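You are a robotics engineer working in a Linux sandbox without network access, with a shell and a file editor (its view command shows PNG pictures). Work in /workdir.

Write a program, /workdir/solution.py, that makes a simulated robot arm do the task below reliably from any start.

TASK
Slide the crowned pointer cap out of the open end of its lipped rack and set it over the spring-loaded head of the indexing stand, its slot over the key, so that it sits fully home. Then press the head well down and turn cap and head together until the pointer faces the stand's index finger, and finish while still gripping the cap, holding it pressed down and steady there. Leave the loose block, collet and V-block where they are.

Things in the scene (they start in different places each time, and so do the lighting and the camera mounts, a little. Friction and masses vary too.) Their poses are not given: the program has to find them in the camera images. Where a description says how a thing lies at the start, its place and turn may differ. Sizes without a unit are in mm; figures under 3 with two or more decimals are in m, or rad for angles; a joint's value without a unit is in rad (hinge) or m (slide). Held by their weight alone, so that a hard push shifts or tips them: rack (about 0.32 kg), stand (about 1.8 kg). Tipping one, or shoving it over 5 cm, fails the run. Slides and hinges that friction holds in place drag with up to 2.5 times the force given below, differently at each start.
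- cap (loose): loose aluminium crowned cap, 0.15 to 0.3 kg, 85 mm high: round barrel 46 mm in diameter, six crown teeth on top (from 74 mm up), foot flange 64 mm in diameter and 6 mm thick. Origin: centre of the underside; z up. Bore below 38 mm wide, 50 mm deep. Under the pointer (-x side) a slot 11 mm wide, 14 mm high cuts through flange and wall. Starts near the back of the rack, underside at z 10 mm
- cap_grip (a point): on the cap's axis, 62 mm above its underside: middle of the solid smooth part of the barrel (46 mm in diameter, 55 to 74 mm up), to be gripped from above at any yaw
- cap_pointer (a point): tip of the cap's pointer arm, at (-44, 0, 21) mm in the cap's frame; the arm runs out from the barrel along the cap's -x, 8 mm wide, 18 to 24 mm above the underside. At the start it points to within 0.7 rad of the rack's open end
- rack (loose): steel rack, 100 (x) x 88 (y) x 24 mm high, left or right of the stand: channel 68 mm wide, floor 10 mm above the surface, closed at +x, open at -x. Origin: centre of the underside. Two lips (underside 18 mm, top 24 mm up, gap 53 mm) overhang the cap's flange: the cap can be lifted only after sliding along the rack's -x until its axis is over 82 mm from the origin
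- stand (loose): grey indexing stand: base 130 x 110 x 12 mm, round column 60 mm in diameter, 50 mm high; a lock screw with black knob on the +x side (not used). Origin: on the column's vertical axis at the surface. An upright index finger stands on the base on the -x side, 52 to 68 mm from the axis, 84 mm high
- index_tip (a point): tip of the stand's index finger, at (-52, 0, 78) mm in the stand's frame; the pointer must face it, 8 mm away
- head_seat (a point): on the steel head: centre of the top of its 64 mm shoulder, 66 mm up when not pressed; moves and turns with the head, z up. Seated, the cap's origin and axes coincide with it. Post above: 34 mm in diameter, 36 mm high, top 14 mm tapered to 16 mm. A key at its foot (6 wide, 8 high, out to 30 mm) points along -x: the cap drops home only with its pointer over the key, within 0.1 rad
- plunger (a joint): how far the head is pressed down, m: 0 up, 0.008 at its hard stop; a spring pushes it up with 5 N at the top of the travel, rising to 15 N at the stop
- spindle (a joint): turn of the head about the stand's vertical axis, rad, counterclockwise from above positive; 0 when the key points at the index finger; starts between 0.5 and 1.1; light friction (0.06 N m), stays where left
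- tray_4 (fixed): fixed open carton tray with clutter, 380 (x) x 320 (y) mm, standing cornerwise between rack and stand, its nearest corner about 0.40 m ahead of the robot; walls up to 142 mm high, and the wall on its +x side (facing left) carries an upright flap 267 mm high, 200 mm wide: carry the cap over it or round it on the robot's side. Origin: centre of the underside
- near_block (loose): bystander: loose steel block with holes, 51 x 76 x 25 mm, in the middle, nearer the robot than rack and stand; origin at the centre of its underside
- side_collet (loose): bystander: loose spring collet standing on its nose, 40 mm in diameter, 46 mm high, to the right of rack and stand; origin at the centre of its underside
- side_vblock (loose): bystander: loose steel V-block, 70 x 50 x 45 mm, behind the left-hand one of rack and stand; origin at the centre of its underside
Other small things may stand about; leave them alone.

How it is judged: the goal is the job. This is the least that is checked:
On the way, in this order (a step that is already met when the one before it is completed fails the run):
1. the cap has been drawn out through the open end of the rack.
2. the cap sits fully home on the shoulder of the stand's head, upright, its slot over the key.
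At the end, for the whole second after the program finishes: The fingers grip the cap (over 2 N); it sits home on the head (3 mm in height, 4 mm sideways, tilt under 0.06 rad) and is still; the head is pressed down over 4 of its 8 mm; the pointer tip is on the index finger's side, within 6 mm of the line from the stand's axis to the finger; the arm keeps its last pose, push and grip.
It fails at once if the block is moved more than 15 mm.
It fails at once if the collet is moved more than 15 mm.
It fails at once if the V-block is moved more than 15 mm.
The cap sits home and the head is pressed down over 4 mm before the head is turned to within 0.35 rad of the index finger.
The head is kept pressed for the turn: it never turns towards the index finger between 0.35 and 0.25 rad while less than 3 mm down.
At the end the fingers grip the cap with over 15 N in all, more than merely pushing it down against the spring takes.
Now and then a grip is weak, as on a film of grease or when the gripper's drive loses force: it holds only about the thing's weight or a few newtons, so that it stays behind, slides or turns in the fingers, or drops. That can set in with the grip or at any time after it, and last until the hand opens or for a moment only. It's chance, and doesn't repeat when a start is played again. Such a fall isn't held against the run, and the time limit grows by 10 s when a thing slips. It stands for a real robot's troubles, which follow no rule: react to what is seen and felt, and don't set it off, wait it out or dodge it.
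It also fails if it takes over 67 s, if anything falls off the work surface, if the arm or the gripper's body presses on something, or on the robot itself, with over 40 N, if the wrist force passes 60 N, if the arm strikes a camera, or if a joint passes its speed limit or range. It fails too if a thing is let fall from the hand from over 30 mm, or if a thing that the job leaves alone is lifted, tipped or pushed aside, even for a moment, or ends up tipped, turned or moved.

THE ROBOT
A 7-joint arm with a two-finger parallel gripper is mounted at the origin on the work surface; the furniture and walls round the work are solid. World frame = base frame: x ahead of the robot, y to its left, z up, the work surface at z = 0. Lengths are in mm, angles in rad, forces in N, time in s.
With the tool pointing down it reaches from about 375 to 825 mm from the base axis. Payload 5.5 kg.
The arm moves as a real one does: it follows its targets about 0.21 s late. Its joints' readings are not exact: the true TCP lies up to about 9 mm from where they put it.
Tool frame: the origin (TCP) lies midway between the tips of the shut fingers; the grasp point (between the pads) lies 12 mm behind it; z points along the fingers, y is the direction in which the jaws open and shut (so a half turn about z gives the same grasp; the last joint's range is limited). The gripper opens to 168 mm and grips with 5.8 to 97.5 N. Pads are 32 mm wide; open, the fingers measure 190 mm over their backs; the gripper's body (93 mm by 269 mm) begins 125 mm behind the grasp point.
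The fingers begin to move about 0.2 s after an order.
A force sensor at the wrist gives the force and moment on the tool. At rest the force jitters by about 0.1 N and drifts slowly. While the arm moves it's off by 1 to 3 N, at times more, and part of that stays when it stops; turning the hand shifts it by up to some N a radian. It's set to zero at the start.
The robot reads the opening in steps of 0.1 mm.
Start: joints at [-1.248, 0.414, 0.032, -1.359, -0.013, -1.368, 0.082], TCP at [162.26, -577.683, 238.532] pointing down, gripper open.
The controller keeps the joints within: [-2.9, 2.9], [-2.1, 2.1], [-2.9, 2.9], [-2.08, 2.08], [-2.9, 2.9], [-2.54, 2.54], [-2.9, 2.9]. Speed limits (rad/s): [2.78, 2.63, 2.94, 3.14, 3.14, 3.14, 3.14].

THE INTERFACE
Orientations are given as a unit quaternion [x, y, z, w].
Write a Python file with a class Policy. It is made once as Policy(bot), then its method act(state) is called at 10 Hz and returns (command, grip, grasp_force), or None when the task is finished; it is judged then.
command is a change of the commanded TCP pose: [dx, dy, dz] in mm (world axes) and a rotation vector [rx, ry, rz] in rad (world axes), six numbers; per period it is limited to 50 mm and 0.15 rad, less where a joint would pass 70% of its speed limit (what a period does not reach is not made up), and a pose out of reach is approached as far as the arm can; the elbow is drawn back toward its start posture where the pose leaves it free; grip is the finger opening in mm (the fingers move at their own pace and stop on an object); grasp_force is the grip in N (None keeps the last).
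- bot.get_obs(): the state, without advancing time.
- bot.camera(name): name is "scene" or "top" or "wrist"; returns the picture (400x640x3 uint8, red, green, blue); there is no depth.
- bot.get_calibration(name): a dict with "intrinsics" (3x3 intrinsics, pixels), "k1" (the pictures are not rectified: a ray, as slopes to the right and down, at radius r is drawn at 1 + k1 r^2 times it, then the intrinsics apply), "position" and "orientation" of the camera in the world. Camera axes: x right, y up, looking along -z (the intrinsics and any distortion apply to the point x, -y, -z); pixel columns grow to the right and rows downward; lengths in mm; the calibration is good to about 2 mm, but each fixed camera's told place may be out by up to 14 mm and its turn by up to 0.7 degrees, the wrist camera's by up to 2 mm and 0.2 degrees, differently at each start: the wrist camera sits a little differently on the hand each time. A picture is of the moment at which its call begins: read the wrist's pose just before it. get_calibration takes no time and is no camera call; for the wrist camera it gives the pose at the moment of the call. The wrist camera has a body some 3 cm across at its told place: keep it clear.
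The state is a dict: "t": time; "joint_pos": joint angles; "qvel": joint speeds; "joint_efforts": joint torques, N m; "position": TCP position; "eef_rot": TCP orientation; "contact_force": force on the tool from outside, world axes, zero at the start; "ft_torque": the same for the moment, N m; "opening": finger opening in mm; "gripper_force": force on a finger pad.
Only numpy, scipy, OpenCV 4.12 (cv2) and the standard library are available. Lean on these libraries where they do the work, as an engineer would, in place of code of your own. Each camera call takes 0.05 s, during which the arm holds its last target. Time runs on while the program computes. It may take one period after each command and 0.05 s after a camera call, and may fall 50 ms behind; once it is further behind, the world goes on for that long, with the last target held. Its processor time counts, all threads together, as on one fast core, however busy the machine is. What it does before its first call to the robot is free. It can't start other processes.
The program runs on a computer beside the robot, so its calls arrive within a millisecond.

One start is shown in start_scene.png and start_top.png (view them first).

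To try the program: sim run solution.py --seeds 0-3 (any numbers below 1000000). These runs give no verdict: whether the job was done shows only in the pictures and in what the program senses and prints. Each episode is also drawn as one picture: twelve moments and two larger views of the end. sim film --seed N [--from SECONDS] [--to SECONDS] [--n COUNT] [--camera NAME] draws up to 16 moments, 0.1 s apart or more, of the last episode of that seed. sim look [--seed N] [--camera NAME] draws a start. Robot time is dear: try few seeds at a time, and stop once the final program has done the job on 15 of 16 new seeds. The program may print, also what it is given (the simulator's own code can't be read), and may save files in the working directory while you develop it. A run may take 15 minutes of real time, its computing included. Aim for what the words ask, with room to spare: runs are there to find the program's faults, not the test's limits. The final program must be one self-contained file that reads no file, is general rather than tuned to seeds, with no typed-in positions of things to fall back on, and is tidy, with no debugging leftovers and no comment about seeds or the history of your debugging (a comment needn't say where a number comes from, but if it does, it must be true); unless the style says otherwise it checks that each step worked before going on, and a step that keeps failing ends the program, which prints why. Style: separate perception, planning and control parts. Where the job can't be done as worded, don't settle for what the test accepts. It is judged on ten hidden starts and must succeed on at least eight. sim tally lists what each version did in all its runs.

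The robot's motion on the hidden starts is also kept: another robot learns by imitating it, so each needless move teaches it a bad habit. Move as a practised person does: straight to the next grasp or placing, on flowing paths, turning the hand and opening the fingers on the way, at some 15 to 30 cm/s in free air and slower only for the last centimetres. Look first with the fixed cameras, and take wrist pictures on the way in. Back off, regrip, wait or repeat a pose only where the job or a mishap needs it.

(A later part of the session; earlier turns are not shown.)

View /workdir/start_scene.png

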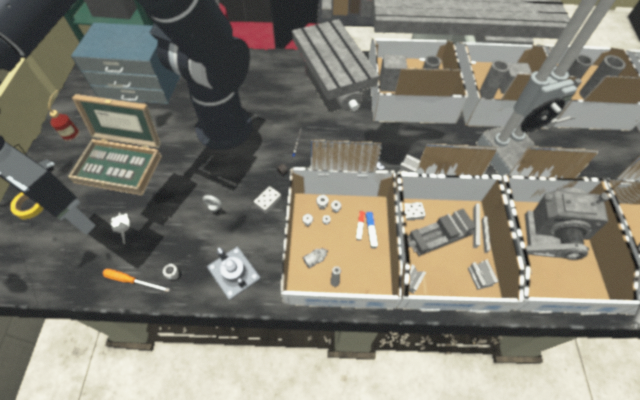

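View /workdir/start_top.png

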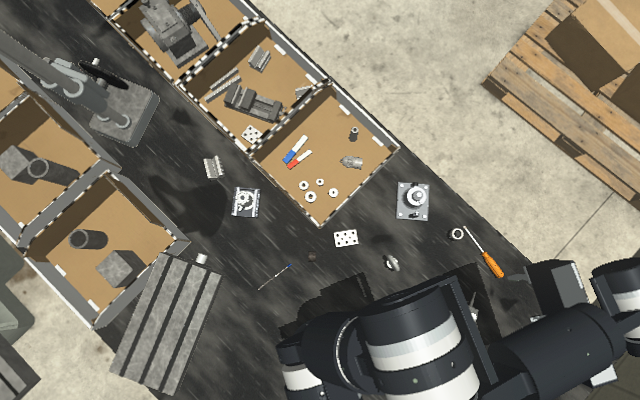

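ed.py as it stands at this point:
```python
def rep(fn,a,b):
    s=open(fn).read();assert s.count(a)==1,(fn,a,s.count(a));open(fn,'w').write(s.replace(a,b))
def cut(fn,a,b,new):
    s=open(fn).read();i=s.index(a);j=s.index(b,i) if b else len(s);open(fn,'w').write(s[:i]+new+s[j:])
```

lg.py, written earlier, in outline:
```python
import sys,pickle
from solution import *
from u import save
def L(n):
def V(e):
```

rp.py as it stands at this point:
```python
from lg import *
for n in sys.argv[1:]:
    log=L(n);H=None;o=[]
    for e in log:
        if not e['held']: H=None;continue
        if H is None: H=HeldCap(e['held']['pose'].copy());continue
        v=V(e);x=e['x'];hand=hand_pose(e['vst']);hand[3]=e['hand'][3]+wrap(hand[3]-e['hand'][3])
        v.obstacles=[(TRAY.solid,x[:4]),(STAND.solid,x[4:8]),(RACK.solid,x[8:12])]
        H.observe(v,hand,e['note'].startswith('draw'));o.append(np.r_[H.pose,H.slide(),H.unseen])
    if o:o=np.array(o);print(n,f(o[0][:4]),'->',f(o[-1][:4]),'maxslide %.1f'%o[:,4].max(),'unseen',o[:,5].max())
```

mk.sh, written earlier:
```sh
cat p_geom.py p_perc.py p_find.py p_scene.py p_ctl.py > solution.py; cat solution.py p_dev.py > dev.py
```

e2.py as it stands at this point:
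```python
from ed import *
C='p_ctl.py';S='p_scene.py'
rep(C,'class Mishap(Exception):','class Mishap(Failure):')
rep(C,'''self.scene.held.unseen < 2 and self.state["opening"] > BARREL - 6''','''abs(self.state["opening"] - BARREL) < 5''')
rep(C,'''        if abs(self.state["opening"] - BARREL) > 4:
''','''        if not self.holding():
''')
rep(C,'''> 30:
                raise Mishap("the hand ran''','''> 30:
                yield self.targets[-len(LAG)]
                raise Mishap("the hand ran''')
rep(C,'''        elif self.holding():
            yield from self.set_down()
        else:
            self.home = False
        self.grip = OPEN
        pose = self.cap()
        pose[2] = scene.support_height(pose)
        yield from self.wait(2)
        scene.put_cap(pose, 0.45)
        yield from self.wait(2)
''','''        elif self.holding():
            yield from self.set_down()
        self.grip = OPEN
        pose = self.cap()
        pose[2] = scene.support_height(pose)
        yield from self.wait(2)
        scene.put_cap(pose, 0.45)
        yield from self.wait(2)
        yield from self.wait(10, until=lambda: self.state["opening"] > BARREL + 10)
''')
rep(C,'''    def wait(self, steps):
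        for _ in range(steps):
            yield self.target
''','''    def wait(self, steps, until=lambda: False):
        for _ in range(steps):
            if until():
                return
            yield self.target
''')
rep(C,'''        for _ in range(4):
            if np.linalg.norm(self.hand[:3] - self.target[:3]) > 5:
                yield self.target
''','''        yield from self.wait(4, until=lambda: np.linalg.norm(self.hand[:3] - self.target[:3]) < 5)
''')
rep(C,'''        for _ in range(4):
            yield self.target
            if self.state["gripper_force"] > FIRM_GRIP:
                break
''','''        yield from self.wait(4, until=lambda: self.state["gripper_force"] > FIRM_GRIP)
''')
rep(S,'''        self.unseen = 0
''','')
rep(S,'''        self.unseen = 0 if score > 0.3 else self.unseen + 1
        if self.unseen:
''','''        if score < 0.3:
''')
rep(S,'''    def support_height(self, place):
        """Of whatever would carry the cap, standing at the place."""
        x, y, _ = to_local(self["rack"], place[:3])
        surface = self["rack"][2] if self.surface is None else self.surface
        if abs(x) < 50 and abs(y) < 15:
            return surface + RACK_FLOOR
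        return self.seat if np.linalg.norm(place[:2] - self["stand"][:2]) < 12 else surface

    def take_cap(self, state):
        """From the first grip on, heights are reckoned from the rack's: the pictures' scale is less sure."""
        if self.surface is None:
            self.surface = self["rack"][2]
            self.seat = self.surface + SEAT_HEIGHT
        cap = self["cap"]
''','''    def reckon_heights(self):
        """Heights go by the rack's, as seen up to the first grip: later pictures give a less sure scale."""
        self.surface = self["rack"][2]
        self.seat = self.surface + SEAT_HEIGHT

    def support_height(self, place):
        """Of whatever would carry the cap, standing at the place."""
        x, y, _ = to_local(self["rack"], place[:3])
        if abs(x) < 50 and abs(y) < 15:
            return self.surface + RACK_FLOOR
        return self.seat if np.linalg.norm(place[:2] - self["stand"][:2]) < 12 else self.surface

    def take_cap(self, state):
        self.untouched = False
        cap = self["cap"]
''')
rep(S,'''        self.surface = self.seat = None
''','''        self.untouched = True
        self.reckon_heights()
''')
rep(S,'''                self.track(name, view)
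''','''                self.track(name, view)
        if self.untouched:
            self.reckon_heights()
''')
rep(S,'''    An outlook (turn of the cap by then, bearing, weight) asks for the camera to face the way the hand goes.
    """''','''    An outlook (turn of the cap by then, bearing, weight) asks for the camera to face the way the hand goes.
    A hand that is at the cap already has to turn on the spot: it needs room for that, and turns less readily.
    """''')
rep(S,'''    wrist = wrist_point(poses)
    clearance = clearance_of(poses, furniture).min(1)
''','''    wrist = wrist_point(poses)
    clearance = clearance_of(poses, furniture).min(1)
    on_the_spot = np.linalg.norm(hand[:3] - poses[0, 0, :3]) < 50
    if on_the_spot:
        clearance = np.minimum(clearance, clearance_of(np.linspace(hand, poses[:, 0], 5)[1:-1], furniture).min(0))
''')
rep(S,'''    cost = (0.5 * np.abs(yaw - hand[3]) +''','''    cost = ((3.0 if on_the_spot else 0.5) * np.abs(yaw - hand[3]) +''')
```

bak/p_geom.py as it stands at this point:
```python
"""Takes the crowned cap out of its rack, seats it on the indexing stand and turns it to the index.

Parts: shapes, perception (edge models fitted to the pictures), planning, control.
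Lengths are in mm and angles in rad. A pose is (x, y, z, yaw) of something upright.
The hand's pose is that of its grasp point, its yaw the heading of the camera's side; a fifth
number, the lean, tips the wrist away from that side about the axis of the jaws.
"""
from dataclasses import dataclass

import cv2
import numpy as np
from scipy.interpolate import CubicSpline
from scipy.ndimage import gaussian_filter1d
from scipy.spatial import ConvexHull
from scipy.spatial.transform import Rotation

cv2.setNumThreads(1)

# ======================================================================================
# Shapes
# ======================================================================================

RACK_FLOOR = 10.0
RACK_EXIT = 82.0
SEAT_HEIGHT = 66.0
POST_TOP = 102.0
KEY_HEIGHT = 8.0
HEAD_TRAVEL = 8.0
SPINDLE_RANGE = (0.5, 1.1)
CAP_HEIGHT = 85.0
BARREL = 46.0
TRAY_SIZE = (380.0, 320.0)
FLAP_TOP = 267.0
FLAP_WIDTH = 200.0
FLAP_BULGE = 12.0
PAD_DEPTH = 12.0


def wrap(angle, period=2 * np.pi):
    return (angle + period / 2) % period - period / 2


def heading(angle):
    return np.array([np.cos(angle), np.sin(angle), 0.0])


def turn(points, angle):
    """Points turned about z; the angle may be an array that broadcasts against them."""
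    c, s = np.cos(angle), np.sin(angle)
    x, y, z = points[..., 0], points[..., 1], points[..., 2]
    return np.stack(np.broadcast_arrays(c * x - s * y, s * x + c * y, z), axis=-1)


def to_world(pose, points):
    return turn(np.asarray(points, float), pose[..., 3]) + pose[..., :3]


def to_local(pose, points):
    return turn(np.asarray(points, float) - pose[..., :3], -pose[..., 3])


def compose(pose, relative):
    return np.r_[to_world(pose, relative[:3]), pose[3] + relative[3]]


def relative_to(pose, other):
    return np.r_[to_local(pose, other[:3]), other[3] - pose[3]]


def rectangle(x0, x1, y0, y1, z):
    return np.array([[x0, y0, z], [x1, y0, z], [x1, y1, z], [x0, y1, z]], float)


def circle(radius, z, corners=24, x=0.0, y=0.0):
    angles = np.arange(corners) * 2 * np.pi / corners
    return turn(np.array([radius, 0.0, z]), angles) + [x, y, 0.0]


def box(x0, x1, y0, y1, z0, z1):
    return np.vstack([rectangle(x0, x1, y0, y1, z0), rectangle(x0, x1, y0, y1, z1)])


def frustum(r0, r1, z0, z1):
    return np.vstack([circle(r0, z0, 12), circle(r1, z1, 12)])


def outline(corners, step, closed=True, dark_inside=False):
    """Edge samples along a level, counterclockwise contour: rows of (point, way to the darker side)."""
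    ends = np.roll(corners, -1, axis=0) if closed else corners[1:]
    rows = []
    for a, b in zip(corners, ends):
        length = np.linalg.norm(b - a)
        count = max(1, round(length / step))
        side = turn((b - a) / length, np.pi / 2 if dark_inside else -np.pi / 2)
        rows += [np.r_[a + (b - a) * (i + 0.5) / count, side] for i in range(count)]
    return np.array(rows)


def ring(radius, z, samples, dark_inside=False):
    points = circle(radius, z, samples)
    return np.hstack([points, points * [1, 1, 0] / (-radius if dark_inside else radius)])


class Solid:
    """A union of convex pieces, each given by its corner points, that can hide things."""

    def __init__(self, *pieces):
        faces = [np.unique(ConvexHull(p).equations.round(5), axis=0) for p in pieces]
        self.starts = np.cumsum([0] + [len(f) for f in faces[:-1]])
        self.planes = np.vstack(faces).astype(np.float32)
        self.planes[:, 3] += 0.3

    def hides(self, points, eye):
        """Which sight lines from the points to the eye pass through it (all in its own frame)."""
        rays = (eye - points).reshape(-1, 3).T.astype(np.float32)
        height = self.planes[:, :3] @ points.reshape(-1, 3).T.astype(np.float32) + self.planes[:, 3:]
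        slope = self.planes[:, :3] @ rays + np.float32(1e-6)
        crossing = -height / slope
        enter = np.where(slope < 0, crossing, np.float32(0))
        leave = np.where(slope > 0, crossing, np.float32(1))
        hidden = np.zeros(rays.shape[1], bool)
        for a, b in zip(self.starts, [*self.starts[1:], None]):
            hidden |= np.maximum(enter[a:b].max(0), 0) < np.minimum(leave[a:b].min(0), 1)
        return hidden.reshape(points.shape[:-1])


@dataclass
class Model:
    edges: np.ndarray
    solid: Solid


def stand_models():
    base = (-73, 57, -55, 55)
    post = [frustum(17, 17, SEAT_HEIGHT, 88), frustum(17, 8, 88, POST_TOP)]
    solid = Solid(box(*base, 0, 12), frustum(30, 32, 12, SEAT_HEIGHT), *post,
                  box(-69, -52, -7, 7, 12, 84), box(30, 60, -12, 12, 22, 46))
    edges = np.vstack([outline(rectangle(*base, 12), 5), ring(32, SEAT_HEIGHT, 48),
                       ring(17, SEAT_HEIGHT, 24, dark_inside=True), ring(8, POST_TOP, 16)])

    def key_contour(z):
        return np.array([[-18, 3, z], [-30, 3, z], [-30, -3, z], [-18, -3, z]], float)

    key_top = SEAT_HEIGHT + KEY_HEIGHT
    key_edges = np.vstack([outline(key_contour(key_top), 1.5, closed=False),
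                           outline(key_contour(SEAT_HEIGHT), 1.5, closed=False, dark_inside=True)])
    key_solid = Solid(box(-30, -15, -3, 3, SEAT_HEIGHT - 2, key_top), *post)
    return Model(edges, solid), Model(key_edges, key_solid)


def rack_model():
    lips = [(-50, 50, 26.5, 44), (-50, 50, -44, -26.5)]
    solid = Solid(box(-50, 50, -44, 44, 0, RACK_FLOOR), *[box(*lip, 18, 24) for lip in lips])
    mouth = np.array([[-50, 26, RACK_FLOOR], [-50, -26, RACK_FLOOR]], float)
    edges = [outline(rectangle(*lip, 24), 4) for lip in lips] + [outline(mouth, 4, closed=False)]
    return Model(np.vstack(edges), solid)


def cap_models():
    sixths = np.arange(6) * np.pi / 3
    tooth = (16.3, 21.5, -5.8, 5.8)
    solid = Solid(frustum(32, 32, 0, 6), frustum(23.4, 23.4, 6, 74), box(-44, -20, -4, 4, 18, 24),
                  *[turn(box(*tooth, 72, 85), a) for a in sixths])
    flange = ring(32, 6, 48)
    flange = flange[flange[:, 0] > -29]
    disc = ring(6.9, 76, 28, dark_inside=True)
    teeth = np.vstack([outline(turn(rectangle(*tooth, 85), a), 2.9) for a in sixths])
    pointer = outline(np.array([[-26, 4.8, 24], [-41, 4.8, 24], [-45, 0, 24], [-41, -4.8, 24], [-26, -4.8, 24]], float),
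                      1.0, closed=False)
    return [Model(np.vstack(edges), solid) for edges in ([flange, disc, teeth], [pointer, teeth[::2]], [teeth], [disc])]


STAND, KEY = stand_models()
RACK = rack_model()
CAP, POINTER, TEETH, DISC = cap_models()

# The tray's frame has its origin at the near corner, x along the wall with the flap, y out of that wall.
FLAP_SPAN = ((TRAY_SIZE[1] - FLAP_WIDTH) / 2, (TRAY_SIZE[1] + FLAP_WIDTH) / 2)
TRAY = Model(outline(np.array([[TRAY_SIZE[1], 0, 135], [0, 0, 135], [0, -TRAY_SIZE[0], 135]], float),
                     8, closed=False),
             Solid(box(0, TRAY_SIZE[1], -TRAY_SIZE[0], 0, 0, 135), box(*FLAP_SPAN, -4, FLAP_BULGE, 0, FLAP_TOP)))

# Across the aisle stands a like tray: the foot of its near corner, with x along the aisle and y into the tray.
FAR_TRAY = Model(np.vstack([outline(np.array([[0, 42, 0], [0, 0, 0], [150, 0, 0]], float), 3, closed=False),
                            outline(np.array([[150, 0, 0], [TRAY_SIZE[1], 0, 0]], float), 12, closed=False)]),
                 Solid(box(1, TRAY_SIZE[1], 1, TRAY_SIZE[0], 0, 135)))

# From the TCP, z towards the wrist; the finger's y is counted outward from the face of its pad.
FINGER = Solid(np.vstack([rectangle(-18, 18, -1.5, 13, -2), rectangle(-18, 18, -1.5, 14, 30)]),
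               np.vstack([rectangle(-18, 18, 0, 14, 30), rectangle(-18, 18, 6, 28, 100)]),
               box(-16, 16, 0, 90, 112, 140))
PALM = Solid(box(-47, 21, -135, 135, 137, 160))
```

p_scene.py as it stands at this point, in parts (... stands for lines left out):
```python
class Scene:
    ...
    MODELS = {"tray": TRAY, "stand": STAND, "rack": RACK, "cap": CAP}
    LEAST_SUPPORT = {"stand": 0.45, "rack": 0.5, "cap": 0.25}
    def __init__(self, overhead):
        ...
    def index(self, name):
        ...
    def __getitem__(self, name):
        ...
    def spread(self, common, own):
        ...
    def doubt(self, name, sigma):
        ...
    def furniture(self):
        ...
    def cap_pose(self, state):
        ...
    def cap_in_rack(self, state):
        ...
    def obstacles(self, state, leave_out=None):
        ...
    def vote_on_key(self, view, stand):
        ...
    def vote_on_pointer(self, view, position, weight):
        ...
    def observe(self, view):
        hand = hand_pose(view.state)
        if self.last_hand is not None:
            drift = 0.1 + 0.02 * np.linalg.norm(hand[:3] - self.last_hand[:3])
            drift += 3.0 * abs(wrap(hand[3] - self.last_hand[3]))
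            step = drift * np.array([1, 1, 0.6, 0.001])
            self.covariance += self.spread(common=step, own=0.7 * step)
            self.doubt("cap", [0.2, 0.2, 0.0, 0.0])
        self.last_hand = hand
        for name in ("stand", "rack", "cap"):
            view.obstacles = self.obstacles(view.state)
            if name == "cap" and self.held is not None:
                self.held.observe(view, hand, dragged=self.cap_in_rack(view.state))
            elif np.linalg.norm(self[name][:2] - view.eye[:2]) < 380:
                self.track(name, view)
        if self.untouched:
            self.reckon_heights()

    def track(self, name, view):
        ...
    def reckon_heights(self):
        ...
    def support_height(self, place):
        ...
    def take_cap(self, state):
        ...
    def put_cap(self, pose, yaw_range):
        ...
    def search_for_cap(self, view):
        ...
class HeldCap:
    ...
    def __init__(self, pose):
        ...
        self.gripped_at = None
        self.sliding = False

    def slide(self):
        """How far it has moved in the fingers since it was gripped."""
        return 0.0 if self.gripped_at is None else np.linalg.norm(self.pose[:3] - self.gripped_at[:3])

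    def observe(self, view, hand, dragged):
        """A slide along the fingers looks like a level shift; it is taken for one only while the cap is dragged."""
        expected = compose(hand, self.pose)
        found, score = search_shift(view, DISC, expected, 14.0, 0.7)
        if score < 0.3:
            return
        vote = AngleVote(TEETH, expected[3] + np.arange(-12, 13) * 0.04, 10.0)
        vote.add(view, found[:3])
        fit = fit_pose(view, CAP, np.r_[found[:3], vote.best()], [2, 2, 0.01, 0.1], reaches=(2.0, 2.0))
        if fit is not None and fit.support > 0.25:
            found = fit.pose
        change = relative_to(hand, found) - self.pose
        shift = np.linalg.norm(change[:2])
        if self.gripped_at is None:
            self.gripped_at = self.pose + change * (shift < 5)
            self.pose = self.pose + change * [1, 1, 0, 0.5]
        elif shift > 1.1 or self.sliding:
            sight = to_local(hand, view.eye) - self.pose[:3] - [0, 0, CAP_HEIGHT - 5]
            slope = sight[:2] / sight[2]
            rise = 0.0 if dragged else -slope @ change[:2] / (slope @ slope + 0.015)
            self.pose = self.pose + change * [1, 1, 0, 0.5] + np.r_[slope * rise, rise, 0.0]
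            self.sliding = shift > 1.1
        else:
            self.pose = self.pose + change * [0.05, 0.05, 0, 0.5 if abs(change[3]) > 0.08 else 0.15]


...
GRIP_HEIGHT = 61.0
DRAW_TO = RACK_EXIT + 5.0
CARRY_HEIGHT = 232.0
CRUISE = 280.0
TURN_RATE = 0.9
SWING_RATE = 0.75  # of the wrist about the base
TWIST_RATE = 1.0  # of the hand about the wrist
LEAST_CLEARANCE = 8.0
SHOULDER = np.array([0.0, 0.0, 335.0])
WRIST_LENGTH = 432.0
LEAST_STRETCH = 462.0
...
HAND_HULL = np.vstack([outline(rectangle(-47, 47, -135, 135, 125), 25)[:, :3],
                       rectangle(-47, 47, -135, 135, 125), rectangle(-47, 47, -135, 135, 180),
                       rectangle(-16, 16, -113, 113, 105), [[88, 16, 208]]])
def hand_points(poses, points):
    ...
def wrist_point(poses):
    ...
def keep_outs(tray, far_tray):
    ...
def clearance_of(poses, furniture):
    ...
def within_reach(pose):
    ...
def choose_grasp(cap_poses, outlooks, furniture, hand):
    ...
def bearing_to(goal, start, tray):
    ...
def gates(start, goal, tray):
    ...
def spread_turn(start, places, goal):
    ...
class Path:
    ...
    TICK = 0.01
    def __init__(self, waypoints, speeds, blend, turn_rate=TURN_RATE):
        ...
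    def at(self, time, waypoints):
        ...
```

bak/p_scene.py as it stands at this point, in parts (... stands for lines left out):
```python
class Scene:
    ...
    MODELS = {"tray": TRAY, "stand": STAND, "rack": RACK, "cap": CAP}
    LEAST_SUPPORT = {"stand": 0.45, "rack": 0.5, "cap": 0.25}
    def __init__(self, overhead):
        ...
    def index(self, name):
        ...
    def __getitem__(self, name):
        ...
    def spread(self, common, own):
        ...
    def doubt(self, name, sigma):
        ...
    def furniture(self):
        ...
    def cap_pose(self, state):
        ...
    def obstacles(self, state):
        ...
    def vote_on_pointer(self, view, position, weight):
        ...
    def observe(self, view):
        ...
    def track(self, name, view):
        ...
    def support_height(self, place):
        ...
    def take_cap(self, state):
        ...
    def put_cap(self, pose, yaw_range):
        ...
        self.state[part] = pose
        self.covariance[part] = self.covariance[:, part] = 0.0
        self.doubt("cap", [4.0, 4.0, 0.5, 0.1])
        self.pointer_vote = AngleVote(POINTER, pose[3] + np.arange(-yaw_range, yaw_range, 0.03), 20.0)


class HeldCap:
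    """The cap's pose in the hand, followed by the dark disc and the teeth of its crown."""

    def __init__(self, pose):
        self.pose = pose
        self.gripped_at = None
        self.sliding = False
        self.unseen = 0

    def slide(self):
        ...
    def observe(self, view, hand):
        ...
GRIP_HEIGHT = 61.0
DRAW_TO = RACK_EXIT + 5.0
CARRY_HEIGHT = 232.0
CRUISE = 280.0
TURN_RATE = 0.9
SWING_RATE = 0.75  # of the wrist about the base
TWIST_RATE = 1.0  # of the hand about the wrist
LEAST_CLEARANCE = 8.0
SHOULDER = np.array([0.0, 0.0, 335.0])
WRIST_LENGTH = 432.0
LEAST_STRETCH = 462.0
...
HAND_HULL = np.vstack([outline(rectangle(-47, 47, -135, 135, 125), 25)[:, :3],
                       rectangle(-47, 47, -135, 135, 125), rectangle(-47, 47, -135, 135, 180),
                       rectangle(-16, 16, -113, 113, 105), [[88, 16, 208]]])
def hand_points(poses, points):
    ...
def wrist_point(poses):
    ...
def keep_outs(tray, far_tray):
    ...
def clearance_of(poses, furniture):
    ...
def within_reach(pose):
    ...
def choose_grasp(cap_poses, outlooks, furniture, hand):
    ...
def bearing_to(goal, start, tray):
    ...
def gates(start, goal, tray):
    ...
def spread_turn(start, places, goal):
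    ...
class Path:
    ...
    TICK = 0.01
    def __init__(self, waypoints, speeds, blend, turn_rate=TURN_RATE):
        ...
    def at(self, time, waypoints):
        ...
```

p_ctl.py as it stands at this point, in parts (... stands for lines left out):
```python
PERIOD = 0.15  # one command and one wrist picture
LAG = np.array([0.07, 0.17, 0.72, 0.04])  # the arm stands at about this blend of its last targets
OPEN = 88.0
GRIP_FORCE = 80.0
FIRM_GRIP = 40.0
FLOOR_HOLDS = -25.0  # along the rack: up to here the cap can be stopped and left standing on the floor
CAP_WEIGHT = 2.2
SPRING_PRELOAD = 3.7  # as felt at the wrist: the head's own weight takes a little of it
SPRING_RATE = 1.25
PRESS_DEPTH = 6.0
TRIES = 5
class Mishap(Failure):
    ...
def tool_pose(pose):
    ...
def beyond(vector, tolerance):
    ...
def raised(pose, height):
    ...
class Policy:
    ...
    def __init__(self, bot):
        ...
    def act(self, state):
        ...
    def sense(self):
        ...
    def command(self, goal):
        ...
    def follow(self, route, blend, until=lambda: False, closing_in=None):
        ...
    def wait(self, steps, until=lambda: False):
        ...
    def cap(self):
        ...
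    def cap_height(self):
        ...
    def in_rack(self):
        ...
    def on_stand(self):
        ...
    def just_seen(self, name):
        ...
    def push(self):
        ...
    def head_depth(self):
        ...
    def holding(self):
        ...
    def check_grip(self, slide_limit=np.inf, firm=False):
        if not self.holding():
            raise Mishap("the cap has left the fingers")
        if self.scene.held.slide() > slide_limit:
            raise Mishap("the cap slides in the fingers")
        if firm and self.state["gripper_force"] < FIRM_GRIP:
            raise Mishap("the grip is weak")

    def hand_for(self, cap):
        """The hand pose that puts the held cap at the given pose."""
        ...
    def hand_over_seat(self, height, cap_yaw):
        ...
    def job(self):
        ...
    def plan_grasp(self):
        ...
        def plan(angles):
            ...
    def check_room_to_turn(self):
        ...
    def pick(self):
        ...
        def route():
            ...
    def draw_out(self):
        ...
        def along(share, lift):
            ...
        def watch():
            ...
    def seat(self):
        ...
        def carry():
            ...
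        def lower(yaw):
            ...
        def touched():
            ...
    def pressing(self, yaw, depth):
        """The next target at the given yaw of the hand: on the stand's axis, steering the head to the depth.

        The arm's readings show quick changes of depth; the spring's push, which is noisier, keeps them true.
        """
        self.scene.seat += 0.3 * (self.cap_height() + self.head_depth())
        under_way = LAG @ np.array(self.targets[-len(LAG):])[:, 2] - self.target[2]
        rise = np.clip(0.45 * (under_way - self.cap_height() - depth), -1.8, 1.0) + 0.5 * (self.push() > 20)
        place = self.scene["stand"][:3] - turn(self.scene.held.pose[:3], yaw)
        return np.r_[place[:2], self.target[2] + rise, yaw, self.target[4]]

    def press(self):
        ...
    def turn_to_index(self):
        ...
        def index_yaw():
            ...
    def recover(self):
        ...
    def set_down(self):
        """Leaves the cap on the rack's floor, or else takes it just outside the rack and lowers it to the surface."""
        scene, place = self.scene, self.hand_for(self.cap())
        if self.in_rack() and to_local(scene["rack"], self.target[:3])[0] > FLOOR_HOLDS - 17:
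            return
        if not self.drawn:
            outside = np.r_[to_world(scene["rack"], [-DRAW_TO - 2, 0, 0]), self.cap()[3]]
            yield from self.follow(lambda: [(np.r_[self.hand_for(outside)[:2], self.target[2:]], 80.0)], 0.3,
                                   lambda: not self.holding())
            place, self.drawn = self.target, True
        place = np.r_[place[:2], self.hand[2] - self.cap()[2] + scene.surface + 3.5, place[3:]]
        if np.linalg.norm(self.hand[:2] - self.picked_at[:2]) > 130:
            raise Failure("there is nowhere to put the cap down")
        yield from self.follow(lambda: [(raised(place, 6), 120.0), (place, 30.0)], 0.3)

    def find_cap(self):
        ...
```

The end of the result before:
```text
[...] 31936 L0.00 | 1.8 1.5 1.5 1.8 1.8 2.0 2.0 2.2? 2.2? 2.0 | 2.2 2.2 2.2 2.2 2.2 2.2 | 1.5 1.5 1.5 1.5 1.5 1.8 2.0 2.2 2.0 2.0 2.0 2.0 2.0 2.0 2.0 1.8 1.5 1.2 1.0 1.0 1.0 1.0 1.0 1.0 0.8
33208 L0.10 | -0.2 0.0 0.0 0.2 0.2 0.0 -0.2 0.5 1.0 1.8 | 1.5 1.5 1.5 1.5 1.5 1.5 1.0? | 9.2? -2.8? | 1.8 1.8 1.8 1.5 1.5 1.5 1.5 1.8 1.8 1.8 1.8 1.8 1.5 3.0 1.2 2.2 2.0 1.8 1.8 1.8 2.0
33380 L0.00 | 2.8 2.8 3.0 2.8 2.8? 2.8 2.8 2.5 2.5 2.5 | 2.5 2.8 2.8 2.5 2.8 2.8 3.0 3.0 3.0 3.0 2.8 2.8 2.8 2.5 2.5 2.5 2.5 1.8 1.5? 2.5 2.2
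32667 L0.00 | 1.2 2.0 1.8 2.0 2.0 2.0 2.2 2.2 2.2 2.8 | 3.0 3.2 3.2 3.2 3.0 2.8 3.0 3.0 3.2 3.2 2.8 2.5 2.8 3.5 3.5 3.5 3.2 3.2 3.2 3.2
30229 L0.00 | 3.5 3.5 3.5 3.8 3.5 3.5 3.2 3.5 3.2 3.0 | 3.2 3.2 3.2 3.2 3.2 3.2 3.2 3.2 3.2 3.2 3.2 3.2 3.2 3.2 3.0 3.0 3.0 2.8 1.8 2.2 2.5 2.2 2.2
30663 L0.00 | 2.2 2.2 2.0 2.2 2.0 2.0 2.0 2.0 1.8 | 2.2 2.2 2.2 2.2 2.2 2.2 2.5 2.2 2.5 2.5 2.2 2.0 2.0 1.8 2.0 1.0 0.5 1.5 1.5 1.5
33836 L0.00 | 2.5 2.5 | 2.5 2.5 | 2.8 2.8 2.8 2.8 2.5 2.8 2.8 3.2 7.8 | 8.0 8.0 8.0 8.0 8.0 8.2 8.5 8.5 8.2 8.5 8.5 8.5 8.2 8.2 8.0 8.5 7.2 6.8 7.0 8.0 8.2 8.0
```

```bash
cd /workdir; cat > e3.py <<'E'
from ed import *
C='p_ctl.py';S='p_scene.py';G='p_geom.py'
rep(G,'''    flange = ring(32, 6, 48)
    flange = flange[flange[:, 0] > -29]
''','''    rim = ring(32, 6, 48)
    flange, arc = rim[rim[:, 0] > -29], rim[rim[:, 0] > 15]
''')
rep(G,'''    return [Model(np.vstack(edges), solid) for edges in ([flange, disc, teeth], [pointer, teeth[::2]], [teeth], [disc])]
''','''    parts = [flange, disc, teeth], [pointer, teeth[::2]], [teeth], [disc], [arc]
    return [Model(np.vstack(edges), solid) for edges in parts]
''')
rep(G,'CAP, POINTER, TEETH, DISC =','CAP, POINTER, TEETH, DISC, FLANGE_ARC =')
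rep(S,'''dragged=self.cap_in_rack(view.state))
''','''dragged=self.cap_in_rack(view.state))
                if np.linalg.norm(hand[:2] - self["stand"][:2]) > 110:
                    self.held.observe_flange(view, hand)
''')
rep(S,'''    """The cap's pose in the hand, followed by the dark disc and the teeth of its crown."""
''','''    """The cap's pose in the hand, followed by the dark disc and the teeth of its crown, and its tilt."""
''')
rep(S,'''        self.sliding = False

''','''        self.sliding = False
        self.flange_offsets = []

''')
rep(S,'''    def observe(self, view, hand, dragged):''','''    def tilt(self):
        """About the axis of the jaws. Upright, the flange's lit rim shows some 2 mm out, varying with the light."""
        if len(self.flange_offsets) < 3:
            return 0.0
        upright = (2.0 + np.median(self.flange_offsets[:3])) / 2
        return abs(np.median(self.flange_offsets[-3:]) - upright) / 70

    def observe_flange(self, view, hand):
        """Notes how far the flange lies out towards the camera from where the crown would put it."""
        points, _, normals, seen = view.edges(FLANGE_ARC, np.r_[to_world(hand, self.pose[:3]), hand[3]])
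        if seen.sum() < 5:
            return
        offsets = np.arange(-16.0, 20.0, 0.25)
        pixels = view.project(points[seen] + offsets[:, None, None] * heading(hand[3]))
        scores = view.contrast(pixels, normals[seen], 20.0).mean(1)
        if scores.max() > 0.4:
            self.flange_offsets.append(offsets[np.argmax(scores)])

    def observe(self, view, hand, dragged):''')
rep(C,'''            raise Mishap("the grip is weak")
''','''            raise Mishap("the grip is weak")
        if firm and self.scene.held.tilt() > 0.035:
            raise Mishap("the cap has tilted in the fingers")
''')
rep(C,'''        place = np.r_[place[:2], self.hand[2] - self.cap()[2] + scene.surface + 3.5, place[3:]]
''','''        gap = 3.5 + 32 * scene.held.tilt()
        place = np.r_[place[:2], self.hand[2] - self.cap()[2] + scene.surface + gap, place[3:]]
''')
rep(C,'''at the given yaw of the hand: on the stand's axis, steering the head to the depth.''','''at the given yaw of the hand, steering the head to the depth.''')
rep(C,'''        place = self.scene["stand"][:3] - turn(self.scene.held.pose[:3], yaw)
        return np.r_[place[:2], self.target[2] + rise, yaw, self.target[4]]''','''        return np.r_[self.target[:2], self.target[2] + rise, yaw, self.target[4]]''')
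E
python3 e3.py; sh mk.sh; cat > rp.py <<'E'
from lg import *
for n in sys.argv[1:]:
    log=L(n);H=None;o=[];k=0
    for e in log:
        if not e['held']: H=None;continue
        if H is None: H=HeldCap(e['held']['pose'].copy());continue
        v=V(e);x=e['x'];hand=hand_pose(e['vst']);hand[3]=e['hand'][3]+wrap(hand[3]-e['hand'][3])
        v.obstacles=[(TRAY.solid,x[:4]),(STAND.solid,x[4:8]),(RACK.solid,x[8:12])]
        H.observe(v,hand,e['note'].startswith('draw'))
        if np.linalg.norm(hand[:2]-x[4:6])>110:H.observe_flange(v,hand)
        o.append(H.tilt());k=max(k,len(H.flange_offsets))
    if o:print(n,'max %.3f last %.3f n %d'%(max(o),o[-1],k),end=' | ')
E
python3 rp.py $(ls -tr d/r*.pkl | sed 's/[^0-9]//g')
```

```text
33830 max 0.016 last 0.009 n 29 | 31570 max 0.009 last 0.009 n 23 | 33001 max 0.013 last 0.005 n 29 | 31016 max 0.013 last 0.005 n 30 | 31146 max 0.013 last 0.009 n 29 | 33453 max 0.018 last 0.018 n 27 | 34082 max 0.005 last 0.005 n 18 | 33070 max 0.018 last 0.014 n 26 | 32398 max 0.013 last 0.005 n 27 | 31184 max 0.004 last 0.004 n 23 | 30802 max 0.011 last 0.000 n 29 | 31003 max 0.014 last 0.004 n 29 | 33510 max 0.018 last 0.011 n 28 | 31413 max 0.016 last 0.000 n 30 | 32753 max 0.014 last 0.004 n 35 | 30305 max 0.013 last 0.002 n 30 | 30819 max 0.009 last 0.009 n 29 | 32047 max 0.021 last 0.018 n 29 | 32981 max 0.016 last 0.013 n 29 | 31452 max 0.014 last 0.000 n 33 | 31719 max 0.011 last 0.004 n 33 | 32468 max 0.013 last 0.002 n 33 | 34170 max 0.014 last 0.000 n 28 | 31936 max 0.011 last 0.011 n 23 | 33208 max 0.014 last 0.002 n 19 | 33380 max 0.007 last 0.000 n 28 | 32667 max 0.021 last 0.018 n 28 | 30229 max 0.013 last 0.005 n 31 | 30663 max 0.013 last 0.009 n 28 | 33836 max 0.089 last 0.082 n 29 |
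```

```bash
cd /workdir; awk 'length>120{print FILENAME": "FNR": "length}' solution.py; sed -n '/^class Scene/,/^# Planning/p' solution.py; sed -n '/^# Control/,$p' solution.py | sed -n '1,330p'
```

```text
class Scene:
    """Where things are, as the arm's own readings place them: a Kalman filter over the wrist pictures.

    The overhead camera's error is common to all things, so the first one seen from the wrist corrects
    the others. The arm's error changes as it moves, so older pictures count for less.
    """

    MODELS = {"tray": TRAY, "stand": STAND, "rack": RACK, "cap": CAP}
    LEAST_SUPPORT = {"stand": 0.45, "rack": 0.5, "cap": 0.25}

    def __init__(self, overhead):
        self.state = np.concatenate(survey(overhead))
        self.far_tray = find_far_tray(overhead, self["tray"])
        self.kinship = np.eye(len(self.MODELS))
        self.kinship[2:, 2:] = 1.0
        self.covariance = self.spread(common=[14, 14, 5, 0.01], own=[4, 4, 0.5, 0.04])
        self.doubt("cap", [2.0, 2.0, 0.1, 0.0])
        self.seen_at = dict.fromkeys(self.MODELS, -np.inf)
        self.last_hand = None
        self.held = None
        self.untouched = True
        self.reckon_heights()
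        spindles = np.arange(SPINDLE_RANGE[0] - 0.1, SPINDLE_RANGE[1] + 0.11, 0.025)
        self.key_vote = AngleVote(KEY, self["stand"][3] + spindles, 8.0)
        self.pointer_vote = AngleVote(POINTER, self["rack"][3] + np.arange(-0.84, 0.85, 0.03), 20.0)
        overhead.obstacles = self.obstacles(None)
        self.vote_on_pointer(overhead, self["cap"][:3], 0.6)

    def index(self, name):
        first = 4 * list(self.MODELS).index(name)
        return slice(first, first + 4)

    def __getitem__(self, name):
        return self.state[self.index(name)].copy()

    def spread(self, common, own):
        """Covariance of an error common to all things plus one of each place; rack and cap share theirs."""
        return (np.kron(np.ones_like(self.kinship), np.diag(np.square(common)))
                + np.kron(self.kinship, np.diag(np.square(own))))

    def doubt(self, name, sigma):
        self.covariance[self.index(name), self.index(name)] += np.diag(np.square(sigma))

    def furniture(self):
        return keep_outs(self["tray"], self.far_tray)

    def cap_pose(self, state):
        """Of the cap, loose or held; its yaw is kept within half a turn of the key's."""
        pose = self["cap"] if self.held is None else compose(hand_pose(state), self.held.pose)
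        middle = self["stand"][3] + np.mean(SPINDLE_RANGE)
        return np.r_[pose[:3], middle + wrap(pose[3] - middle)]

    def cap_in_rack(self, state):
        x, y, z = to_local(self["rack"], self.cap_pose(state)[:3])
        return -RACK_EXIT < x < 50 and abs(y) < 20 and z < 25

    def obstacles(self, state, leave_out=None):
        poses = {name: self[name] for name in self.MODELS} | {"cap": self.cap_pose(state)}
        return [(self.MODELS[name].solid, pose) for name, pose in poses.items() if name != leave_out]

    def vote_on_key(self, view, stand):
        """The key is small, so it is sought from a fit of the head alone."""
        view.obstacles = self.obstacles(view.state, leave_out="stand")
        head = fit_pose(view, HEAD, stand + [0, 0, 3, 0], [3, 3, 0.01, 0.01], reaches=(3.0, 2.0, 1.5))
        if head is not None:
            self.key_vote.add(view, head.pose[:3])

    def vote_on_pointer(self, view, position, weight):
        self.pointer_vote.add(view, position, weight)
        self.state[self.index("cap")][3] = self.pointer_vote.best()

    def observe(self, view):
        hand = hand_pose(view.state)
        if self.last_hand is not None:
            drift = 0.1 + 0.02 * np.linalg.norm(hand[:3] - self.last_hand[:3])
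            drift += 3.0 * abs(wrap(hand[3] - self.last_hand[3]))
            step = drift * np.array([1, 1, 0.6, 0.001])
            self.covariance += self.spread(common=step, own=0.7 * step)
            self.doubt("cap", [0.2, 0.2, 0.0, 0.0])
        self.last_hand = hand
        for name in ("stand", "rack", "cap"):
            view.obstacles = self.obstacles(view.state)
            if name == "cap" and self.held is not None:
                self.held.observe(view, hand, dragged=self.cap_in_rack(view.state))
                if np.linalg.norm(hand[:2] - self["stand"][:2]) > 110:
                    self.held.observe_flange(view, hand)
            elif np.linalg.norm(self[name][:2] - view.eye[:2]) < 380:
                self.track(name, view)
        if self.untouched:
            self.reckon_heights()

    def track(self, name, view):
        model, pose, part = self.MODELS[name], self[name], self.index(name)
        reach = np.clip(3 * np.sqrt(np.diag(self.covariance)[part][:2].max()), 5.0, 45.0)
        if name == "cap":
            fit = fit_cap(view, pose, reach)
        else:
            start, _ = search_shift(view, model, pose, reach, max(1.5, reach / 16))
            fit = fit_pose(view, model, start, [5, 5, 6, 0.1])
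        if fit is None or fit.support < self.LEAST_SUPPORT[name]:
            return
        off_axis = np.linalg.norm(pose[:2] - view.eye[:2]) / 150
        noise = 2 * fit.covariance + np.diag(np.square([0.3 + off_axis, 0.3 + off_axis, 1 + 3 * off_axis, 0.005]))
        if name == "cap":
            noise += np.diag([0.0, 0.0, 1e3, 1e3])
        surprise, weight = fit.pose - pose, np.linalg.inv(self.covariance[part, part] + noise)
        if surprise @ weight @ surprise > 30:
            self.doubt(name, [1.5, 1.5, 0.0, 0.01])
            return
        gain = self.covariance[:, part] @ weight
        self.state += gain @ surprise
        self.covariance -= gain @ self.covariance[part]
        self.seen_at[name] = view.state["t"]
        if name == "stand" and np.linalg.norm(self.cap_pose(view.state)[:3] - pose[:3] - [0, 0, SEAT_HEIGHT]) > 45:
            self.vote_on_key(view, fit.pose)
        if name == "cap":
            self.vote_on_pointer(view, fit.pose[:3], view.pixels_per_mm(pose[:3]))

    def reckon_heights(self):
        """Heights go by the rack's, as seen up to the first grip: later pictures give a less sure scale."""
        self.surface = self["rack"][2]
        self.seat = self.surface + SEAT_HEIGHT

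    def support_height(self, place):
        """Of whatever would carry the cap, standing at the place."""
        x, y, _ = to_local(self["rack"], place[:3])
        if abs(x) < 50 and abs(y) < 15:
            return self.surface + RACK_FLOOR
        return self.seat if np.linalg.norm(place[:2] - self["stand"][:2]) < 12 else self.surface

    def take_cap(self, state):
        self.untouched = False
        cap = self["cap"]
        cap[2] = self.support_height(cap)
        self.held = HeldCap(relative_to(hand_pose(state), cap))

    def put_cap(self, pose, yaw_range):
        """Takes up tracking the cap as a loose thing again, from the given pose."""
        self.held = None
        self.kinship = np.eye(len(self.MODELS))
        part = self.index("cap")
        self.state[part] = pose
        self.covariance[part] = self.covariance[:, part] = 0.0
        self.doubt("cap", [4.0, 4.0, 0.5, 0.1])
        self.pointer_vote = AngleVote(POINTER, pose[3] + np.arange(-yaw_range, yaw_range, 0.03), 20.0)

    def search_for_cap(self, view):
        """Looks widely for the cap standing upright, round its last place and on the stand. True if found."""
        view.obstacles = self.obstacles(view.state, leave_out="cap")
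        fits = []
        for place, reach in ((np.r_[self["cap"][:2], self.surface], 90.0), (np.r_[self["stand"][:2], self.seat], 9.0)):
            pose, _ = search_shift(view, DISC, np.r_[place, 0.0], reach, 1.5)
            pose[2] = self.support_height(pose)
            pose, _ = search_shift(view, DISC, pose, 9.0, 0.7)
            vote = AngleVote(POINTER, np.arange(-np.pi, np.pi, 0.03), 20.0)
            vote.add(view, pose[:3])
            fits.append(fit_cap(view, np.r_[pose[:3], vote.best()], 3.0))
        fit = max(filter(None, fits), key=lambda fit: fit.support, default=None)
        if fit is None or fit.support < 0.4:
            return False
        self.put_cap(fit.pose, np.pi)
        self.vote_on_pointer(view, fit.pose[:3], 1.0)
        return True


class HeldCap:
    """The cap's pose in the hand, followed by the dark disc and the teeth of its crown, and its tilt."""

    def __init__(self, pose):
        self.pose = pose
        self.gripped_at = None
        self.sliding = False
        self.flange_offsets = []

    def slide(self):
        """How far it has moved in the fingers since it was gripped."""
        return 0.0 if self.gripped_at is None else np.linalg.norm(self.pose[:3] - self.gripped_at[:3])

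    def tilt(self):
        """About the axis of the jaws. Upright, the flange's lit rim shows some 2 mm out, varying with the light."""
        if len(self.flange_offsets) < 3:
            return 0.0
        upright = (2.0 + np.median(self.flange_offsets[:3])) / 2
        return abs(np.median(self.flange_offsets[-3:]) - upright) / 70

    def observe_flange(self, view, hand):
        """Notes how far the flange lies out towards the camera from where the crown would put it."""
        points, _, normals, seen = view.edges(FLANGE_ARC, np.r_[to_world(hand, self.pose[:3]), hand[3]])
        if seen.sum() < 5:
            return
        offsets = np.arange(-16.0, 20.0, 0.25)
        pixels = view.project(points[seen] + offsets[:, None, None] * heading(hand[3]))
        scores = view.contrast(pixels, normals[seen], 20.0).mean(1)
        if scores.max() > 0.4:
            self.flange_offsets.append(offsets[np.argmax(scores)])

    def observe(self, view, hand, dragged):
        """A slide along the fingers looks like a level shift; it is taken for one only while the cap is dragged."""
        expected = compose(hand, self.pose)
        found, score = search_shift(view, DISC, expected, 14.0, 0.7)
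        if score < 0.3:
            return
        vote = AngleVote(TEETH, expected[3] + np.arange(-12, 13) * 0.04, 10.0)
        vote.add(view, found[:3])
        fit = fit_pose(view, CAP, np.r_[found[:3], vote.best()], [2, 2, 0.01, 0.1], reaches=(2.0, 2.0))
        if fit is not None and fit.support > 0.25:
            found = fit.pose
        change = relative_to(hand, found) - self.pose
        shift = np.linalg.norm(change[:2])
        if self.gripped_at is None:
            self.gripped_at = self.pose + change * (shift < 5)
            self.pose = self.pose + change * [1, 1, 0, 0.5]
        elif shift > 1.1 or self.sliding:
            sight = to_local(hand, view.eye) - self.pose[:3] - [0, 0, CAP_HEIGHT - 5]
            slope = sight[:2] / sight[2]
            rise = 0.0 if dragged else -slope @ change[:2] / (slope @ slope + 0.015)
            self.pose = self.pose + change * [1, 1, 0, 0.5] + np.r_[slope * rise, rise, 0.0]
            self.sliding = shift > 1.1
        else:
            self.pose = self.pose + change * [0.05, 0.05, 0, 0.5 if abs(change[3]) > 0.08 else 0.15]


# ======================================================================================
# Planning
# Control
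# ======================================================================================

PERIOD = 0.15  # one command and one wrist picture
LAG = np.array([0.07, 0.17, 0.72, 0.04])  # the arm stands at about this blend of its last targets
OPEN = 88.0
GRIP_FORCE = 80.0
FIRM_GRIP = 40.0
FLOOR_HOLDS = -25.0  # along the rack: up to here the cap can be stopped and left standing on the floor
CAP_WEIGHT = 2.2
SPRING_PRELOAD = 3.7  # as felt at the wrist: the head's own weight takes a little of it
SPRING_RATE = 1.25
PRESS_DEPTH = 6.0
TRIES = 5


class Mishap(Failure):
    """A step went wrong in a way that a fresh grip may mend."""


def tool_pose(pose):
    """TCP position and orientation for a hand pose."""
    rotation = Rotation.from_euler("ZYX", [pose[3], -pose[4], np.pi])
    return pose[:3] + rotation.apply([0.0, 0.0, PAD_DEPTH]), rotation


def beyond(vector, tolerance):
    """The part of the vector that exceeds the tolerance in length."""
    return vector * max(0.0, 1 - tolerance / (np.linalg.norm(vector) + 1e-9))


def raised(pose, height):
    return pose + [0, 0, height, 0, 0]


class Policy:
    """Runs the job as a script of steps, each yielding the hand's next target pose."""

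    def __init__(self, bot):
        self.bot = bot
        self.script = self.job()
        self.scene = self.view = self.state = self.hand = self.target = self.picked_at = None
        self.targets = []
        self.astray = 0.0
        self.grip = OPEN
        self.forces = []
        self.free_force = 0.0
        self.drawn = self.home = False

    def act(self, state):
        try:
            if self.scene is None:
                self.scene = Scene(take_view(self.bot, "top"))
                self.target = np.r_[hand_pose(state), 0.0]
                self.targets = [self.target] * len(LAG)
            self.sense()
            return self.command(next(self.script)), self.grip, GRIP_FORCE
        except StopIteration:
            return None
        except Failure as failure:
            print(f"Giving up: {failure}.")
            return None

    def sense(self):
        self.view = take_view(self.bot, "wrist")
        self.scene.observe(self.view)
        self.state = self.bot.get_obs()
        self.forces.append(self.state["contact_force"])
        self.hand = np.r_[hand_pose(self.state), self.target[4]]
        self.hand[3] = self.target[3] + wrap(self.hand[3] - self.target[3])

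    def command(self, goal):
        """The step from the last target to the goal, plus some of any motion that the arm has lost."""
        step = goal - self.target
        last_position, last_rotation = tool_pose(self.target)
        position, rotation = tool_pose(LAG @ self.targets[-len(LAG):])
        recent = np.abs(self.targets[-1] - self.targets[-len(LAG)])
        shift = beyond(position - self.state["position"], 2.0 + 0.06 * np.linalg.norm(recent[:3]))
        twist = beyond((rotation * Rotation.from_quat(self.state["eef_rot"]).inv()).as_rotvec(),
                       0.012 + 0.06 * recent[3:].sum())
        self.target = self.target + step / max(1.0, np.linalg.norm(step[:3]) / 46, np.linalg.norm(step[3:]) / 0.14)
        self.targets.append(self.target)
        position, rotation = tool_pose(self.target)
        self.astray = np.linalg.norm(shift)
        return np.r_[position - last_position + 0.25 * shift,
                     (rotation * last_rotation.inv()).as_rotvec() + 0.25 * twist]

    # ---- Moving and watching ----

    def follow(self, route, blend, until=lambda: False, closing_in=None):
        """Flows through the (pose, speed) waypoints that route() gives, corrected anew at each step.

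        Returns True if until() cut the move short. With closing_in = (name, count), the last count legs
        are begun only with that thing in sight and the arm on its track.
        """
        start = self.target
        poses, speeds = zip(*route())
        waypoints = np.array([start, *poses])
        path = Path(waypoints, np.array(speeds), blend)
        time, delay = 0.0, 0.0
        name, count = closing_in or (None, 0)
        while time < path.duration - PERIOD / 2:
            if until():
                return True
            if np.linalg.norm(self.forces[-1] - np.median(self.forces[-8:], axis=0)) > 30:
                yield self.targets[-len(LAG)]
                raise Mishap("the hand ran into something")
            if name and 0 <= time - path.knots[-1 - count] < PERIOD and not (self.just_seen(name) and self.astray < 4):
                delay += PERIOD
                if delay > 2.5:
                    raise Mishap(f"the hand does not get the {name} in sight")
            else:
                time += PERIOD
            waypoints += 0.6 * (np.array([start, *[pose for pose, _ in route()]]) - waypoints)
            yield path.at(time, waypoints)
        return False

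    def wait(self, steps, until=lambda: False):
        for _ in range(steps):
            if until():
                return
            yield self.target

    def cap(self):
        return self.scene.cap_pose(self.state)

    def cap_height(self):
        """Of the cap's underside above the shoulder of the head at rest."""
        return self.cap()[2] - self.scene.seat

    def in_rack(self):
        return self.scene.cap_in_rack(self.state)

    def on_stand(self):
        return np.linalg.norm(self.cap()[:2] - self.scene["stand"][:2]) < 10 and self.cap_height() < 20

    def just_seen(self, name):
        return self.state["t"] - self.scene.seen_at[name] < 0.5

    def push(self):
        return self.forces[-1][2] - self.free_force

    def head_depth(self):
        """How far the head is down, going by the push of its spring."""
        return np.clip((self.push() - SPRING_PRELOAD) / SPRING_RATE, 0.0, HEAD_TRAVEL)

    def holding(self):
        return self.scene.held is not None and abs(self.state["opening"] - BARREL) < 5

    def check_grip(self, slide_limit=np.inf, firm=False):
        if not self.holding():
            raise Mishap("the cap has left the fingers")
        if self.scene.held.slide() > slide_limit:
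            raise Mishap("the cap slides in the fingers")
        if firm and self.state["gripper_force"] < FIRM_GRIP:
            raise Mishap("the grip is weak")
        if firm and self.scene.held.tilt() > 0.035:
            raise Mishap("the cap has tilted in the fingers")

    def hand_for(self, cap):
        """The hand pose that puts the held cap at the given pose."""
        yaw = self.hand[3] + cap[3] - self.cap()[3]
        return np.r_[cap[:3] - turn(self.scene.held.pose[:3], yaw), yaw, self.target[4]]

    def hand_over_seat(self, height, cap_yaw):
        return self.hand_for(np.r_[self.scene["stand"][:2], self.scene.seat + height, cap_yaw])

    # ---- The job ----

    def job(self):
        for _ in range(TRIES):
            try:
                yield from self.pick()
                if not self.drawn or self.in_rack():
                    yield from self.draw_out()
                if not self.home:
                    yield from self.seat()
                    self.check_room_to_turn()
                for _ in range(3):
                    yield from self.press()
                    if (yield from self.turn_to_index()):
                        return
                raise Mishap("the head does not stay down at the index")
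            except Mishap as mishap:
                print(f"{self.state['t']:.1f} s: {mishap}.")
                yield from self.recover()
        raise Failure("too many mishaps")

    def plan_grasp(self):
        """Yaw and lean for the grip, and the room it leaves: for the whole job if one grip can do it all."""
        scene, start = self.scene, self.target
        cap, stand, tray = self.cap(), scene["stand"], scene["tray"]
        poses, outlooks, spindles = [cap], [], SPINDLE_RANGE
        if np.linalg.norm(start[:2] - cap[:2]) > 150:
            outlooks.append((0.0, bearing_to(cap, start, tray), 1.0))
        if self.in_rack():
            poses.append(np.r_[to_world(scene["rack"], [-DRAW_TO, 0, RACK_FLOOR]), cap[3]])
        if self.home:
            spindles = [cap[3] - stand[3]]
        elif scene.key_vote.scores.max() > 0.5:
            spindles = [scene.key_vote.best() - stand[3]]
        elif not gates(start, cap, tray):
            outlooks.append((stand[3] + np.mean(spindles) - cap[3], bearing_to(stand, cap, tray), 4.0))

        def plan(angles):
            pressed = [stand + [0, 0, SEAT_HEIGHT - PRESS_DEPTH, angle] for angle in angles]
            return choose_grasp(np.array(poses + pressed), outlooks, scene.furniture(), start)

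        whole = plan(np.linspace(max(spindles), 0, 4))
        return whole if self.home or whole[2] > LEAST_CLEARANCE + 2 else plan(spindles)

    def check_room_to_turn(self):
        yaws = np.linspace(self.cap()[3], self.scene["stand"][3], 6)
        poses = np.array([self.hand_over_seat(-PRESS_DEPTH, yaw) for yaw in yaws])
        room = clearance_of(poses, self.scene.furniture()).min()
        if room < LEAST_CLEARANCE - 2 and self.plan_grasp()[2] > room + 8:
            raise Mishap("this grip leaves no room for the turn")

    def pick(self):
        scene, start = self.scene, self.target
        yaw, lean, _ = self.plan_grasp()
        passing = gates(start, scene["cap"], scene["tray"])
        offset = to_local(start[:4], scene["cap"][:3])
        astride = abs(offset[1]) < 12 and abs(offset[0]) < 50 and offset[2] > -CAP_HEIGHT - 40

        def route():
            grasp = np.r_[scene["cap"][:2], scene.support_height(scene["cap"]) + GRIP_HEIGHT, yaw, lean]
            if astride:
                return [(np.r_[grasp[:2], start[2:]], 100.0), (grasp, 100.0)]
            hover = within_reach(raised(grasp, 85))
            return [(pose, CRUISE) for pose in (*spread_turn(start, passing, hover), hover)] + [(grasp, 130.0)]

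        yield from self.follow(route, 0.3 if astride else 0.7, closing_in=("cap", 1))
        yield from self.wait(4, until=lambda: np.linalg.norm(self.hand[:3] - self.target[:3]) < 5)
        self.grip = 0.0
        yield from self.wait(2)
        self.free_force = self.forces[-1][2] - CAP_WEIGHT
        yield from self.wait(4, until=lambda: self.state["gripper_force"] > FIRM_GRIP)
        scene.take_cap(self.state)
        self.picked_at = self.hand
        if not self.holding():
            raise Mishap("the fingers did not close on the barrel")

    def draw_out(self):
        """Draws the cap along the channel, afloat between the floor and the lips."""
        scene, start, level = self.scene, self.target, self.hand[2]
        first = to_local(scene["rack"], self.cap()[:3])[0]

        def along(share, lift):
            place = to_world(scene["rack"], [first + share * (-DRAW_TO - first), 0, 0])
            return np.r_[self.hand_for(np.r_[place, self.cap()[3]])[:2], level + lift, start[3:]]

        def watch():
            scene.doubt("rack", [2.5, 2.5, 0.0, 0.02])
            self.check_grip(6.0, firm=to_local(scene["rack"], self.target[:3])[0] > FLOOR_HOLDS)

        # The arm sags a little as it sets off, and then recovers.
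        yield from self.follow(lambda: [(along(0.0, 1.4), 15.0), (along(0.2, 1.4), 110.0),
                                        (along(0.45, 0.0), 110.0), (along(1.0, 0.0), 110.0)], 0.35, watch)
        for _ in range(12):
            watch()
            if to_local(scene["rack"], self.cap()[:3])[0] < -RACK_EXIT:
                self.drawn = True
                self.check_grip(firm=True)
                return
            yield along(1.0, 0.0)
        raise Mishap("the cap does not come out of the rack")

    def seat(self):
        """Carries the cap to the stand and lowers it over the key, trying beside that if it comes to rest on top."""
        scene, start = self.scene, self.target
        passing = gates(start, scene["stand"], scene["tray"])
        key, rests, slid = scene.key_vote.best, {}, 0.0

        def carry():
            lifted, over = raised(start, 90), within_reach(self.hand_over_seat(75, key()))
            return [(lifted, 220.0)] + [(pose, CRUISE) for pose in (*spread_turn(lifted, passing, over), over)]

        def lower(yaw):
            return [(self.hand_over_seat(height, yaw), speed)
                    for height, speed in ((KEY_HEIGHT + 6, 90.0), (3, 18.0), (-7, 12.0))]

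        def touched():
            nonlocal slid
            if self.cap_height() > KEY_HEIGHT + 5 or not self.on_stand():
                self.check_grip(firm=np.linalg.norm(self.hand[:3] - start[:3]) < 25)
                self.free_force = np.median(self.forces[-4:], axis=0)[2]
                slid = scene.held.slide()
                return False
            self.check_grip(slid + 5.0)
            return self.push() > SPRING_PRELOAD - 1

        landed = yield from self.follow(lambda: carry() + lower(key()), 0.7, touched, ("stand", 3))
        yaw = key()
        spread = yaw + 0.14 * np.array([1, -1, 2, -2, 3, -3, 4, -4])
        others = [a for a in spread if SPINDLE_RANGE[0] - 0.1 < a - scene["stand"][3] < SPINDLE_RANGE[1] + 0.1]
        while landed:
            rests[yaw] = rest = self.cap_height() + self.head_depth()
            if rest < max(KEY_HEIGHT / 2 + 0.3, max(rests.values()) - 5):
                scene.seat += rest
                self.home = True
                return
            print(f"{self.state['t']:.1f} s: the cap rests on the key.")
            if min(rests.values()) < rest - 5:
                yaw = min(rests, key=rests.get)
            elif others:
                yaw = others.pop(0)
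            else:
                raise Failure("the cap does not go over the key")
            yield raised(self.hand, 3.0)
            clear = self.hand_over_seat(KEY_HEIGHT + 8, self.cap()[3])
            yield from self.follow(lambda: [(clear, 50.0), (self.hand_over_seat(KEY_HEIGHT + 8, yaw), 50.0)], 0.3)
            landed = yield from self.follow(lambda: lower(yaw), 0.3, touched)
        raise Mishap("the head's spring is not felt")

    def pressing(self, yaw, depth):
        """The next target at the given yaw of the hand, steering the head to the depth.

        The arm's readings show quick changes of depth; the spring's push, which is noisier, keeps them true.
        """
        self.scene.seat += 0.3 * (self.cap_height() + self.head_depth())
        under_way = LAG @ np.array(self.targets[-len(LAG):])[:, 2] - self.target[2]
        rise = np.clip(0.45 * (under_way - self.cap_height() - depth), -1.8, 1.0) + 0.5 * (self.push() > 20)
        return np.r_[self.target[:2], self.target[2] + rise, yaw, self.target[4]]

    def press(self):
        """Presses the head most of the way down, short of its hard stop."""
        slid, floor = self.scene.held.slide(), self.hand[2] - self.cap_height() - HEAD_TRAVEL - 1.5
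        for _ in range(20):
            self.check_grip(slid + 4.0, firm=True)
```

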